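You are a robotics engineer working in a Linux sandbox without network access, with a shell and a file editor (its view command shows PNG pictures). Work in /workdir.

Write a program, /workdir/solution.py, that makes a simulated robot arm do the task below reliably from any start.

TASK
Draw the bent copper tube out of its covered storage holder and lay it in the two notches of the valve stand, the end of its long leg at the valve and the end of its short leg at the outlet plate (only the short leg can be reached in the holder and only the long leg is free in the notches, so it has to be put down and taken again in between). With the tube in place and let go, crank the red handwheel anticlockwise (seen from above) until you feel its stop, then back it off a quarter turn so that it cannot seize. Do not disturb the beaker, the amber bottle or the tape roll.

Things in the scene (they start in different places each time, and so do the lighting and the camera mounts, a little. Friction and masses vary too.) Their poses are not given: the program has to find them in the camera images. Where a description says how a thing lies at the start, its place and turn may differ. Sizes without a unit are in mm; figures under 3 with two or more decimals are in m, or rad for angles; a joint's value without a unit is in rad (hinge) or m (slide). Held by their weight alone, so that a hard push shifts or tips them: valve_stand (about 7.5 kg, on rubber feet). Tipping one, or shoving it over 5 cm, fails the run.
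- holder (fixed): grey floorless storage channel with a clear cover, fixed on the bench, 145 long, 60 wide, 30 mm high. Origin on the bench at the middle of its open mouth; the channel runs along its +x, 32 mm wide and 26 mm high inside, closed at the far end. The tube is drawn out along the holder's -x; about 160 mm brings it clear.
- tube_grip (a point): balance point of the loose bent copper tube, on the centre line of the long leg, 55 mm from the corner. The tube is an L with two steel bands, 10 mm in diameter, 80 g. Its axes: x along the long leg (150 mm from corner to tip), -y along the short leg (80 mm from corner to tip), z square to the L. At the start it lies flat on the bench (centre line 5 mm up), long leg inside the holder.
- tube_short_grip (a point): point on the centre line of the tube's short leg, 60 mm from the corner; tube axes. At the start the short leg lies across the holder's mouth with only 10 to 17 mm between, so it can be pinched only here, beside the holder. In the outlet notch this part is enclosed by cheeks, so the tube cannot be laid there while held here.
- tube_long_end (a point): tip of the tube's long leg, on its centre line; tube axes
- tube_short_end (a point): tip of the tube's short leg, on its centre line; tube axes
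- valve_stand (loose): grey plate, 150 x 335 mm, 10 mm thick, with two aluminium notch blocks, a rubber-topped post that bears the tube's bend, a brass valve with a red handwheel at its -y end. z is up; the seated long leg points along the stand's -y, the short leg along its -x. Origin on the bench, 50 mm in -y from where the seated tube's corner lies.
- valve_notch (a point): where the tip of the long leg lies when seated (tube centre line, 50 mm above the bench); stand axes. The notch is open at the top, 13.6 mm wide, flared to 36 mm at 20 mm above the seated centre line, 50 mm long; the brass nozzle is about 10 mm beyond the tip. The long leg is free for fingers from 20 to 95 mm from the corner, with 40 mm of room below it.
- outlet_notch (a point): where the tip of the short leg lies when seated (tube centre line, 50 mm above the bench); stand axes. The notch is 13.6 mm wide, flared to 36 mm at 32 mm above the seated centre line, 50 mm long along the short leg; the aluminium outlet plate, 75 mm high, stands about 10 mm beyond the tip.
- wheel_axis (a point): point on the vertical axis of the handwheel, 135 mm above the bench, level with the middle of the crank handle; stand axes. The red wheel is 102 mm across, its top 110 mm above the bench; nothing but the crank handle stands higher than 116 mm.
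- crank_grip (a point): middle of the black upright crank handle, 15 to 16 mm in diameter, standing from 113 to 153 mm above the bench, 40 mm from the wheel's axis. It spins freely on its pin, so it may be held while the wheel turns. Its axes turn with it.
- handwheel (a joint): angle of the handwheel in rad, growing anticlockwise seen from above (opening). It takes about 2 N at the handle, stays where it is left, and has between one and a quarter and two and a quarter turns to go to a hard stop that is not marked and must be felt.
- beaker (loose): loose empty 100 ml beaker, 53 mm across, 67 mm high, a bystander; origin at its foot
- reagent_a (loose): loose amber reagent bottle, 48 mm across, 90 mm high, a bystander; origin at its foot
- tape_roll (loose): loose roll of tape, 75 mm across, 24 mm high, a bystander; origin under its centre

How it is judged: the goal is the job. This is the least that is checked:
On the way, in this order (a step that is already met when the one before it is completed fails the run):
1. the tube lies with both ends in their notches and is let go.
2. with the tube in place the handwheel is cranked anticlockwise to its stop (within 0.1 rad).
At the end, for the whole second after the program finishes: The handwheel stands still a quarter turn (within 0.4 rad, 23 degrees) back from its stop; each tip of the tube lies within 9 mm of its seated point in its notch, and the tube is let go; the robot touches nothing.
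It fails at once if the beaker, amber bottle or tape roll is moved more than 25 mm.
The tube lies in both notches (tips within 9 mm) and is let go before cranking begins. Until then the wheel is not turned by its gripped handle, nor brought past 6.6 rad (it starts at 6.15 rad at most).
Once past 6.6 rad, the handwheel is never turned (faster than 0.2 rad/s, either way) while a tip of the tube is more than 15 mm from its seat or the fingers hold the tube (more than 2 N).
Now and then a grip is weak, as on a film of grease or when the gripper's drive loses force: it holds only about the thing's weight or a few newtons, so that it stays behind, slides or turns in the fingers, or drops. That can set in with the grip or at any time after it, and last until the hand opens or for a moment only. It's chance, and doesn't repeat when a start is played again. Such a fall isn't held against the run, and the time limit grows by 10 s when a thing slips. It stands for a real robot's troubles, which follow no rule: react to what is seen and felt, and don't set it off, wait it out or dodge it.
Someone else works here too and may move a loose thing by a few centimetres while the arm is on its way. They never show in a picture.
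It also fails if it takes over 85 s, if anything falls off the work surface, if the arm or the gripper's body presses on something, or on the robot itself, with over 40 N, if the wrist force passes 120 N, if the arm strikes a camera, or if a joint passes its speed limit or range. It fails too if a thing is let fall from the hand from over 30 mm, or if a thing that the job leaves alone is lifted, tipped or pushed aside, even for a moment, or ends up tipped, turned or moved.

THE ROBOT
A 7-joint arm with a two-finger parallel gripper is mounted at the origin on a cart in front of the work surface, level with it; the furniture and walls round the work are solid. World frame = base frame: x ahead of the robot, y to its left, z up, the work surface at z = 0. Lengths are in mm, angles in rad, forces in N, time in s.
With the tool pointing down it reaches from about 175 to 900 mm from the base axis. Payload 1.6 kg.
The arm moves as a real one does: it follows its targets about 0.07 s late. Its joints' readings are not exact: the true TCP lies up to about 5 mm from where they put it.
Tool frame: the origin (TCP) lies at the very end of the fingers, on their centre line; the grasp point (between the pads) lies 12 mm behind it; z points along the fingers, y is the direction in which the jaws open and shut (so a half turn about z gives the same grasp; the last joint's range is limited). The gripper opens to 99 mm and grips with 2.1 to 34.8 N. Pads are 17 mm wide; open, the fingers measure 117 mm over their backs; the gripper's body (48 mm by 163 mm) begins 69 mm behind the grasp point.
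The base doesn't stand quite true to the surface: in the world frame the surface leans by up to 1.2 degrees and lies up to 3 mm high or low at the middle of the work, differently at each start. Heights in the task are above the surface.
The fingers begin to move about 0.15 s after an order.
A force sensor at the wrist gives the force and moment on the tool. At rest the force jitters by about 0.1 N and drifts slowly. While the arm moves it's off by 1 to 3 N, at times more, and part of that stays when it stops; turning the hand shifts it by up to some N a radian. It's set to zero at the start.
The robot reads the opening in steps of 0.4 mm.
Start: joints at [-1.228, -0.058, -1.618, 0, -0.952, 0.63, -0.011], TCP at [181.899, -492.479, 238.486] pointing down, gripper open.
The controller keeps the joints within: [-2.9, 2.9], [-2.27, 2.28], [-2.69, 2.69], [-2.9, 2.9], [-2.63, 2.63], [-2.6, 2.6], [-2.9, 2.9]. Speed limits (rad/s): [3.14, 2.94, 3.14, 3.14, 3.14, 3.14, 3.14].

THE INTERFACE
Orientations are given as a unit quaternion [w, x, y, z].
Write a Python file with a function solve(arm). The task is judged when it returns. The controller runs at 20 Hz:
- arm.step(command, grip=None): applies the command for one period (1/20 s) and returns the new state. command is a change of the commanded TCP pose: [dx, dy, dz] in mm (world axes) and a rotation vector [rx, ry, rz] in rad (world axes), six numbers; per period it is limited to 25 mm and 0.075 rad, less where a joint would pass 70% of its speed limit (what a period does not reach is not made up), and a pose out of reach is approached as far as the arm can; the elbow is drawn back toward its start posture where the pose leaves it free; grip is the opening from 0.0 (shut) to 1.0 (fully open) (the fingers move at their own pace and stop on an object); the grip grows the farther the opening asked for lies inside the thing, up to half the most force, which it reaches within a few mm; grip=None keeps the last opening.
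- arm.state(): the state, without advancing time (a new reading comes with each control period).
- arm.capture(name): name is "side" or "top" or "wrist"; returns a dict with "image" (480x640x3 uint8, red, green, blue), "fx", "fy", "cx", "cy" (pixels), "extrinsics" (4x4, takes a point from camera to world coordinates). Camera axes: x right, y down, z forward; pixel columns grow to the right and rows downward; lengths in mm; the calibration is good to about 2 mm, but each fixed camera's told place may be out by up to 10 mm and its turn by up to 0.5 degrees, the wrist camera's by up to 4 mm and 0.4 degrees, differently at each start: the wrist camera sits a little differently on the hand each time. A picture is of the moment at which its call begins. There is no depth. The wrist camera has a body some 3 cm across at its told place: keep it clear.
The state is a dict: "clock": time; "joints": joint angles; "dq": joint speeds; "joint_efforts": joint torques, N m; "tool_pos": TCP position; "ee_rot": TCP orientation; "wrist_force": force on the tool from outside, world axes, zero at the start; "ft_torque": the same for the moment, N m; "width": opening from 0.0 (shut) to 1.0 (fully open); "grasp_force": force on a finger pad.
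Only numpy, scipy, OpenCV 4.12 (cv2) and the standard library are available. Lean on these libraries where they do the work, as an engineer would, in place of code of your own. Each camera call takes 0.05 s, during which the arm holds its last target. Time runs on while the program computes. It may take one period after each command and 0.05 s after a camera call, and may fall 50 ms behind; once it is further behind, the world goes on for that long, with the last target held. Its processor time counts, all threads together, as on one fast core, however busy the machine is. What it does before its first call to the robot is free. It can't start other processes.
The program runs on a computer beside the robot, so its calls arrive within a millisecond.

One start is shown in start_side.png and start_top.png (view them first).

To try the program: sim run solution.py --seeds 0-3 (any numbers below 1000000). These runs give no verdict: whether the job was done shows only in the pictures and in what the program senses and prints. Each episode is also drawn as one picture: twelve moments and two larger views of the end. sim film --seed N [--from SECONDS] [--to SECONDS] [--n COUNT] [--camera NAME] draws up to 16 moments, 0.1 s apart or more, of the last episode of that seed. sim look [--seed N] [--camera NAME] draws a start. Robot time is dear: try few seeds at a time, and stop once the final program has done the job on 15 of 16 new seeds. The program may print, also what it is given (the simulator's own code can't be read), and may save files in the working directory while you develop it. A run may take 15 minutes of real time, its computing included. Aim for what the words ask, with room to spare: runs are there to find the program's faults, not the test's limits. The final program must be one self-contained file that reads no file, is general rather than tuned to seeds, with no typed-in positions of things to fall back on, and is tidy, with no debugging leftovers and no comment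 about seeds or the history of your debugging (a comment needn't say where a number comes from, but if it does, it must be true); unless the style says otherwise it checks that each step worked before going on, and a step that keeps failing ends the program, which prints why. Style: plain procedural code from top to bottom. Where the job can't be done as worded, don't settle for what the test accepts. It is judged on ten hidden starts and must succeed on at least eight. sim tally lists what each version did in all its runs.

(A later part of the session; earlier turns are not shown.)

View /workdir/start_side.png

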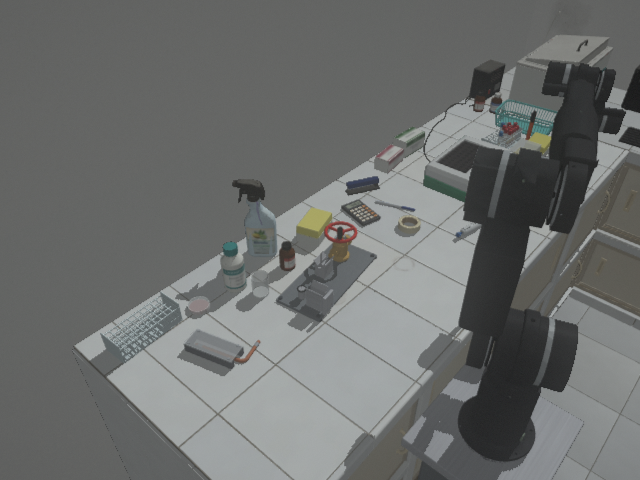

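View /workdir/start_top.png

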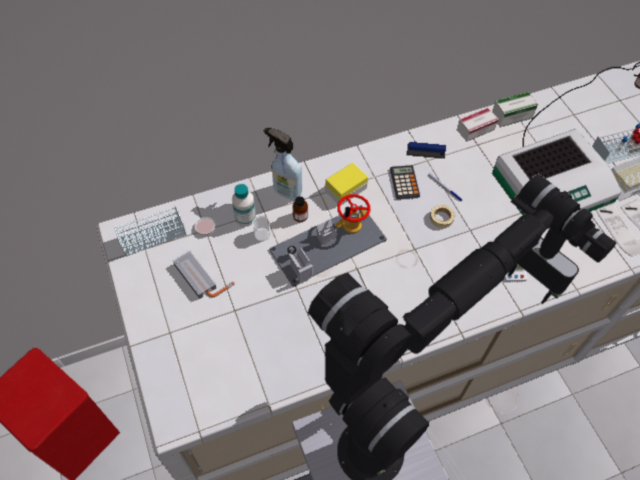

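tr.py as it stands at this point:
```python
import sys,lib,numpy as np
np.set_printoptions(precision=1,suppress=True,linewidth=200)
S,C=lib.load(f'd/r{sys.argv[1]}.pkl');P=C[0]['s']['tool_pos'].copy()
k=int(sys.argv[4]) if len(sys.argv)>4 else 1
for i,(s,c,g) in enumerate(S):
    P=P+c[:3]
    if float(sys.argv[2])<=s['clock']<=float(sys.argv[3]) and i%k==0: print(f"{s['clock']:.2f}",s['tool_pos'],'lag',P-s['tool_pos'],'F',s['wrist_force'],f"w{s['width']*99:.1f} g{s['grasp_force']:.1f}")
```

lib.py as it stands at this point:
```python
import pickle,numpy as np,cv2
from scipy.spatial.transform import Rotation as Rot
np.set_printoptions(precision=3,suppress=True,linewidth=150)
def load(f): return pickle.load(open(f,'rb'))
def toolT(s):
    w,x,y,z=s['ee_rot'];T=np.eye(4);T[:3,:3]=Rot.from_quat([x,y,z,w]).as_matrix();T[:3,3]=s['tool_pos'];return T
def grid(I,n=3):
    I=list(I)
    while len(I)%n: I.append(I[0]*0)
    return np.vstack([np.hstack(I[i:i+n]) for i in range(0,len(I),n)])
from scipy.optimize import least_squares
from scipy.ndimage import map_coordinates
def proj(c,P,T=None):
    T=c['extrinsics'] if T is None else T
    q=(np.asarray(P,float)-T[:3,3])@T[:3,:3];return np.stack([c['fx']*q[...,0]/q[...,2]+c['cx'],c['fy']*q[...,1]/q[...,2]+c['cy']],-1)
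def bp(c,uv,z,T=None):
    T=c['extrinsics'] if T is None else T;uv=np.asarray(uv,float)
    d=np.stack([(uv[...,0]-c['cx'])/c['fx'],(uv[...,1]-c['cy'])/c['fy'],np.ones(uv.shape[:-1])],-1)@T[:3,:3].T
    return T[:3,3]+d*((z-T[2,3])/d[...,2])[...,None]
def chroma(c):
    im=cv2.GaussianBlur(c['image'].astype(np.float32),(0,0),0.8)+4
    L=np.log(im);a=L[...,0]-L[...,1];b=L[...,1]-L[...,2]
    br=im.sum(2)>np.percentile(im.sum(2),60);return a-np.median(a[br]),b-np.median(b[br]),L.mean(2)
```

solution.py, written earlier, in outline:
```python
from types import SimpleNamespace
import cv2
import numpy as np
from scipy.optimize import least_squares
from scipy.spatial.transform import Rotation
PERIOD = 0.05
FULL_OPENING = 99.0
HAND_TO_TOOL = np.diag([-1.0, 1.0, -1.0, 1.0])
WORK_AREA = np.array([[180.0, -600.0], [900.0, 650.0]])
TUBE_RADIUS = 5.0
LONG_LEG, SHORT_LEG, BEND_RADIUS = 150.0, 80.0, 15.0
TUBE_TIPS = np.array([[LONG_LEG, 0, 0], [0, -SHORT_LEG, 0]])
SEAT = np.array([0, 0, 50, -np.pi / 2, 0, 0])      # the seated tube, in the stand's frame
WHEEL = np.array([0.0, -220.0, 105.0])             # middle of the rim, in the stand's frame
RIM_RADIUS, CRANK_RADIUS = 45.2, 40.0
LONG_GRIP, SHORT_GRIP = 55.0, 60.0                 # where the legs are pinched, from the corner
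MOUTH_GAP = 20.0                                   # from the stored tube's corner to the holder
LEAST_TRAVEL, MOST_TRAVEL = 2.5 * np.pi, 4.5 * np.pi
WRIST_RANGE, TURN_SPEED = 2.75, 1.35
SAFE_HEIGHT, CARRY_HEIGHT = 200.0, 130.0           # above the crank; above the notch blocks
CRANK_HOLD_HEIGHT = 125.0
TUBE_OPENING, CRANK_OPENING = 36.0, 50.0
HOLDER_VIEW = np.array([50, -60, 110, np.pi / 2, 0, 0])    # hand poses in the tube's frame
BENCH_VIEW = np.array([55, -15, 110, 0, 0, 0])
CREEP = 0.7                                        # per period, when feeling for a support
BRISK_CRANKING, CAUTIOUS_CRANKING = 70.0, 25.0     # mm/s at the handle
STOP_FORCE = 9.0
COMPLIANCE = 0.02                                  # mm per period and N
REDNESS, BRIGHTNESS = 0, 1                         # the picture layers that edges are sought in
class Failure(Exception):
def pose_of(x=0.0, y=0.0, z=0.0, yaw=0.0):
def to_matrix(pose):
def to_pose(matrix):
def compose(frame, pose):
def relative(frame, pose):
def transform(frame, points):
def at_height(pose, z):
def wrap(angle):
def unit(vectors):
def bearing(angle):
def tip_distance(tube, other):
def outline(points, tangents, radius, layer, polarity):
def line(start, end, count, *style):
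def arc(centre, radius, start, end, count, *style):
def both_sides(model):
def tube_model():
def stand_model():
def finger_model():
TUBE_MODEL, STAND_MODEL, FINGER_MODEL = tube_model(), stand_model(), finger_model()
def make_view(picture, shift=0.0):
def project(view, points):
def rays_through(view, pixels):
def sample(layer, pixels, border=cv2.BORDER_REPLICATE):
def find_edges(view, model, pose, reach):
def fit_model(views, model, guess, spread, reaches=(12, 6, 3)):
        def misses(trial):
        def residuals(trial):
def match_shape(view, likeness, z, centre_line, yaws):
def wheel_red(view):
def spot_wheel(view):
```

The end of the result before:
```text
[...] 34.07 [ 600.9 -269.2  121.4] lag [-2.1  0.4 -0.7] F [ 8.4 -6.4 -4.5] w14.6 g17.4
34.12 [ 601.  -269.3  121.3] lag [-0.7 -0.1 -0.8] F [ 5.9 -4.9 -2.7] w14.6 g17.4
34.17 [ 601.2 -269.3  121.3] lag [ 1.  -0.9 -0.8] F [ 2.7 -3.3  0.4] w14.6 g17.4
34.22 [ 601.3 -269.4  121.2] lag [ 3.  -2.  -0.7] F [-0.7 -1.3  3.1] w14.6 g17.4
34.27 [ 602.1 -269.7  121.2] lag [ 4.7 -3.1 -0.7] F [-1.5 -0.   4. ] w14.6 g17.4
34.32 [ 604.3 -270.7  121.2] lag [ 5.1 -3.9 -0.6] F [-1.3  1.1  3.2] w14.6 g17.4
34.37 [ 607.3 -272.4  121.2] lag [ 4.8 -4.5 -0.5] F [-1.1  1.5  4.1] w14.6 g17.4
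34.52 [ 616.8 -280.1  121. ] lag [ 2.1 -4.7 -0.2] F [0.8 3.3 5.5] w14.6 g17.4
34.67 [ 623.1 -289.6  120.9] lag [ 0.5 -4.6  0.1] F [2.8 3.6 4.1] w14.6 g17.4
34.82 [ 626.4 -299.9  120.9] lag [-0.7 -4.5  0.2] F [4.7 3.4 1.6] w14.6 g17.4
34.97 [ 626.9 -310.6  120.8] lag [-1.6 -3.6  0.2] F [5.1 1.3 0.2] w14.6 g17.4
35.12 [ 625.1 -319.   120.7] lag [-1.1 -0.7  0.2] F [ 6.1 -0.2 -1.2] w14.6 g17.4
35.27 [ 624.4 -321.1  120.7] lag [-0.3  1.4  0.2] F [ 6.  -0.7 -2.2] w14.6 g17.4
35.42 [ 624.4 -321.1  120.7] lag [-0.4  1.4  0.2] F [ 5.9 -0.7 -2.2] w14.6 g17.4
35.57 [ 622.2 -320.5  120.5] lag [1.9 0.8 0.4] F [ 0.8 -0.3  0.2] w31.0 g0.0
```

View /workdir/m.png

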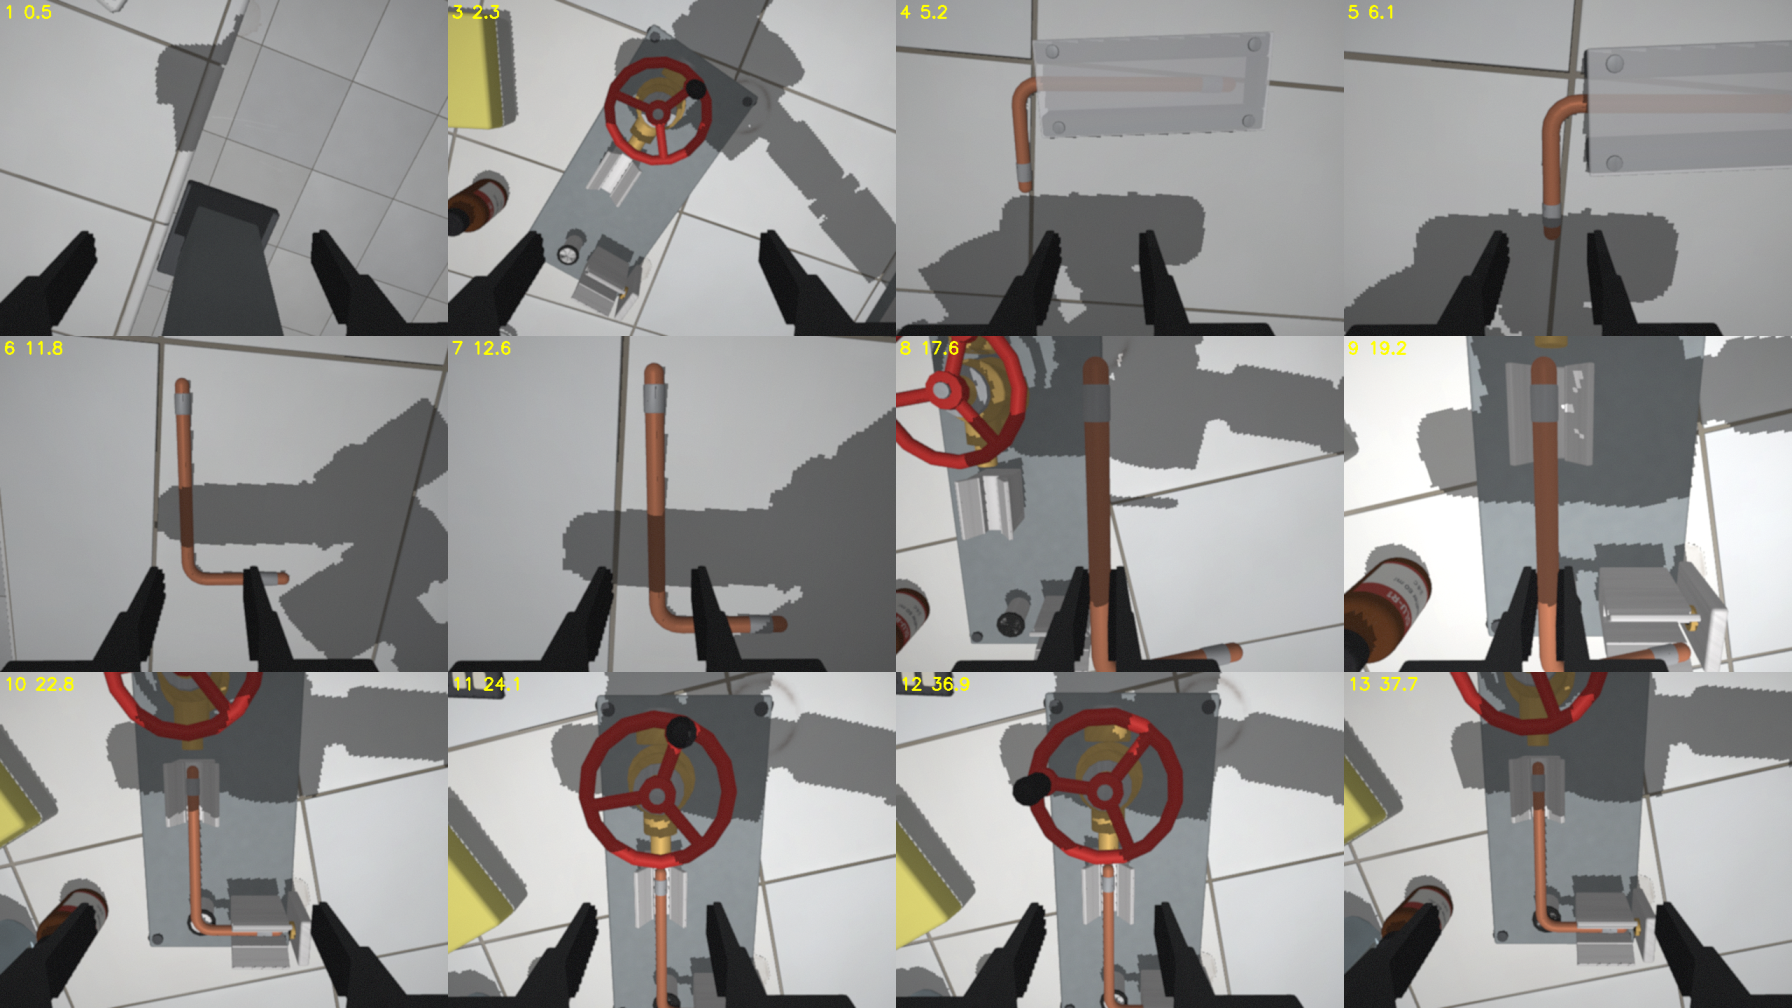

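```bash
cd /workdir; sim film --seed 0 --from 13.9 --to 18.4 --n 16 --camera wrist; python3 tr.py 66576 13.8 15.2 1; cat > t.py <<'E'
import lib
from solution import *
S,C=lib.load('d/r66576.pkl')
for k in (8,9):
    c=C[k];H=hand_pose(c['s']);v=make_view(c,to_matrix(H)[:3,:3]@[3.7,1.7,-.3])
    for r in (0,.15,.3):
        p,q=fit_model([v],TUBE_MODEL,compose(H,np.array([-55,0,4,0,0,r])),[10,3,3,.05,.1,.3],(30,10,3));print(relative(H,p),q)
E
python3 t.py
```

```text
picture: /workdir/pics/part_0_0.png
13.82 [390.6 371.6   6.4] lag [-0.2 -0.1 -1.3] F [-1.8 -1.   0. ] w36.0 g0.0
13.87 [390.6 371.6   6.1] lag [-0.2 -0.1 -1.7] F [-4.2 -3.6 18.2] w36.0 g9.1
13.92 [390.7 371.6   6.3] lag [-0.3 -0.1  0.6] F [-4.2 -3.3 11.7] w36.0 g5.9
13.97 [390.7 371.6   6.5] lag [-0.3 -0.1  0.3] F [-2.  -0.8  0.1] w36.0 g0.0
14.02 [390.8 371.7   6.9] lag [-0.4 -0.2 -0. ] F [-1.9 -0.8  0.3] w36.0 g0.0
14.07 [390.9 371.8   7. ] lag [-0.5 -0.3 -0.2] F [-1.7 -0.7  0.1] w36.0 g0.0
14.12 [390.8 371.7   6.9] lag [-0.4 -0.2 -0.1] F [-1.6 -0.8  0.2] w30.3 g0.0
14.17 [390.7 371.6   6.9] lag [-0.3 -0.1 -0.1] F [-1.8 -0.6  0.2] w19.3 g0.0
14.22 [390.6 371.5   6.9] lag [-0.2 -0.  -0. ] F [-1.6 -0.7  0.4] w9.3 g17.5
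14.27 [390.6 371.6   6.9] lag [-0.2 -0.1 -0.1] F [-1.7 -0.7  0.3] w9.3 g17.4
14.32 [390.5 371.4   6.9] lag [-0.1  0.   2. ] F [-1.6 -0.5 -0.8] w9.3 g17.4
14.37 [389.9 370.8   7.5] lag [0.5 0.7 5.5] F [-1.7 -0.6 -1.5] w9.3 g17.4
14.42 [388.9 369.9   9.8] lag [1.5 1.6 9.3] F [-1.7 -1.  -2. ] w9.3 g17.4
14.47 [388.3 369.4  14.8] lag [ 2.1  2.1 12.5] F [-1.7 -0.9 -1.7] w9.3 g17.4
14.52 [388.4 369.5  22.7] lag [ 2.   2.  14.9] F [-1.6 -0.4 -1.5] w9.3 g17.4
14.57 [388.9 370.   33.2] lag [ 1.5  1.5 16.7] F [-1.6 -1.2 -1.5] w9.3 g17.4
14.62 [389.5 370.5  46. ] lag [ 0.9  1.  16.3] F [-1.9 -1.2 -1.3] w9.3 g17.4
14.67 [390.3 371.3  59.7] lag [ 0.1  0.2 14.9] F [-1.8 -0.9 -0.7] w9.3 g17.4
14.72 [390.9 371.8  73.4] lag [-0.5 -0.3 13.5] F [-1.7 -1.3 -0.7] w9.3 g17.4
14.77 [391.2 372.1  86.6] lag [-0.8 -0.6 12.6] F [-1.6 -0.4  0.2] w9.3 g17.4
14.82 [391.2 372.1  99. ] lag [-0.8 -0.6 10.5] F [-2.2 -0.4  0.3] w9.3 g13.7
14.87 [391.4 372.3 110.1] lag [-1.  -0.8  7.6] F [-2.1 -1.3 -0.7] w9.6 g8.6
14.92 [391.7 372.6 119.2] lag [-1.3 -1.1  4.6] F [-1.8 -1.2 -0.3] w9.3 g17.4
14.97 [391.8 372.7 125.7] lag [-1.4 -1.2  2.2] F [-2.  -0.7  0.4] w9.3 g17.4
15.02 [391.6 372.5 129.7] lag [-1.1 -1.   0.3] F [-2.  -1.1 -0.4] w9.3 g17.4
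15.07 [391.3 372.2 131.4] lag [-0.9 -0.7 -1.4] F [-1.9 -0.7  0.1] w9.3 g17.4
15.12 [390.9 371.9 131.3] lag [-0.5 -0.4 -1.3] F [-1.8 -0.8 -0.6] w9.3 g17.4
15.17 [390.6 371.5 130.5] lag [ 0.3 -2.4 -0.2] F [-2.2 -0.  -0.7] w9.3 g17.4
[-52.144   0.239   2.815   0.001   0.052  -0.391] 0.9838709677419355
[-52.094  -0.046   5.061   0.003   0.065   0.291] 0.9230769230769231
[-52.083  -0.057   5.106   0.003   0.065   0.291] 0.9230769230769231
[-52.674   0.163   2.673  -0.001   0.021   0.042] 0.7307692307692307
[-52.634  -0.219   4.79    0.002   0.037   0.292] 0.9857142857142858
[-52.605  -0.224   4.826   0.002   0.038   0.292] 0.9857142857142858
```

View /workdir/pics/part_0_0.png

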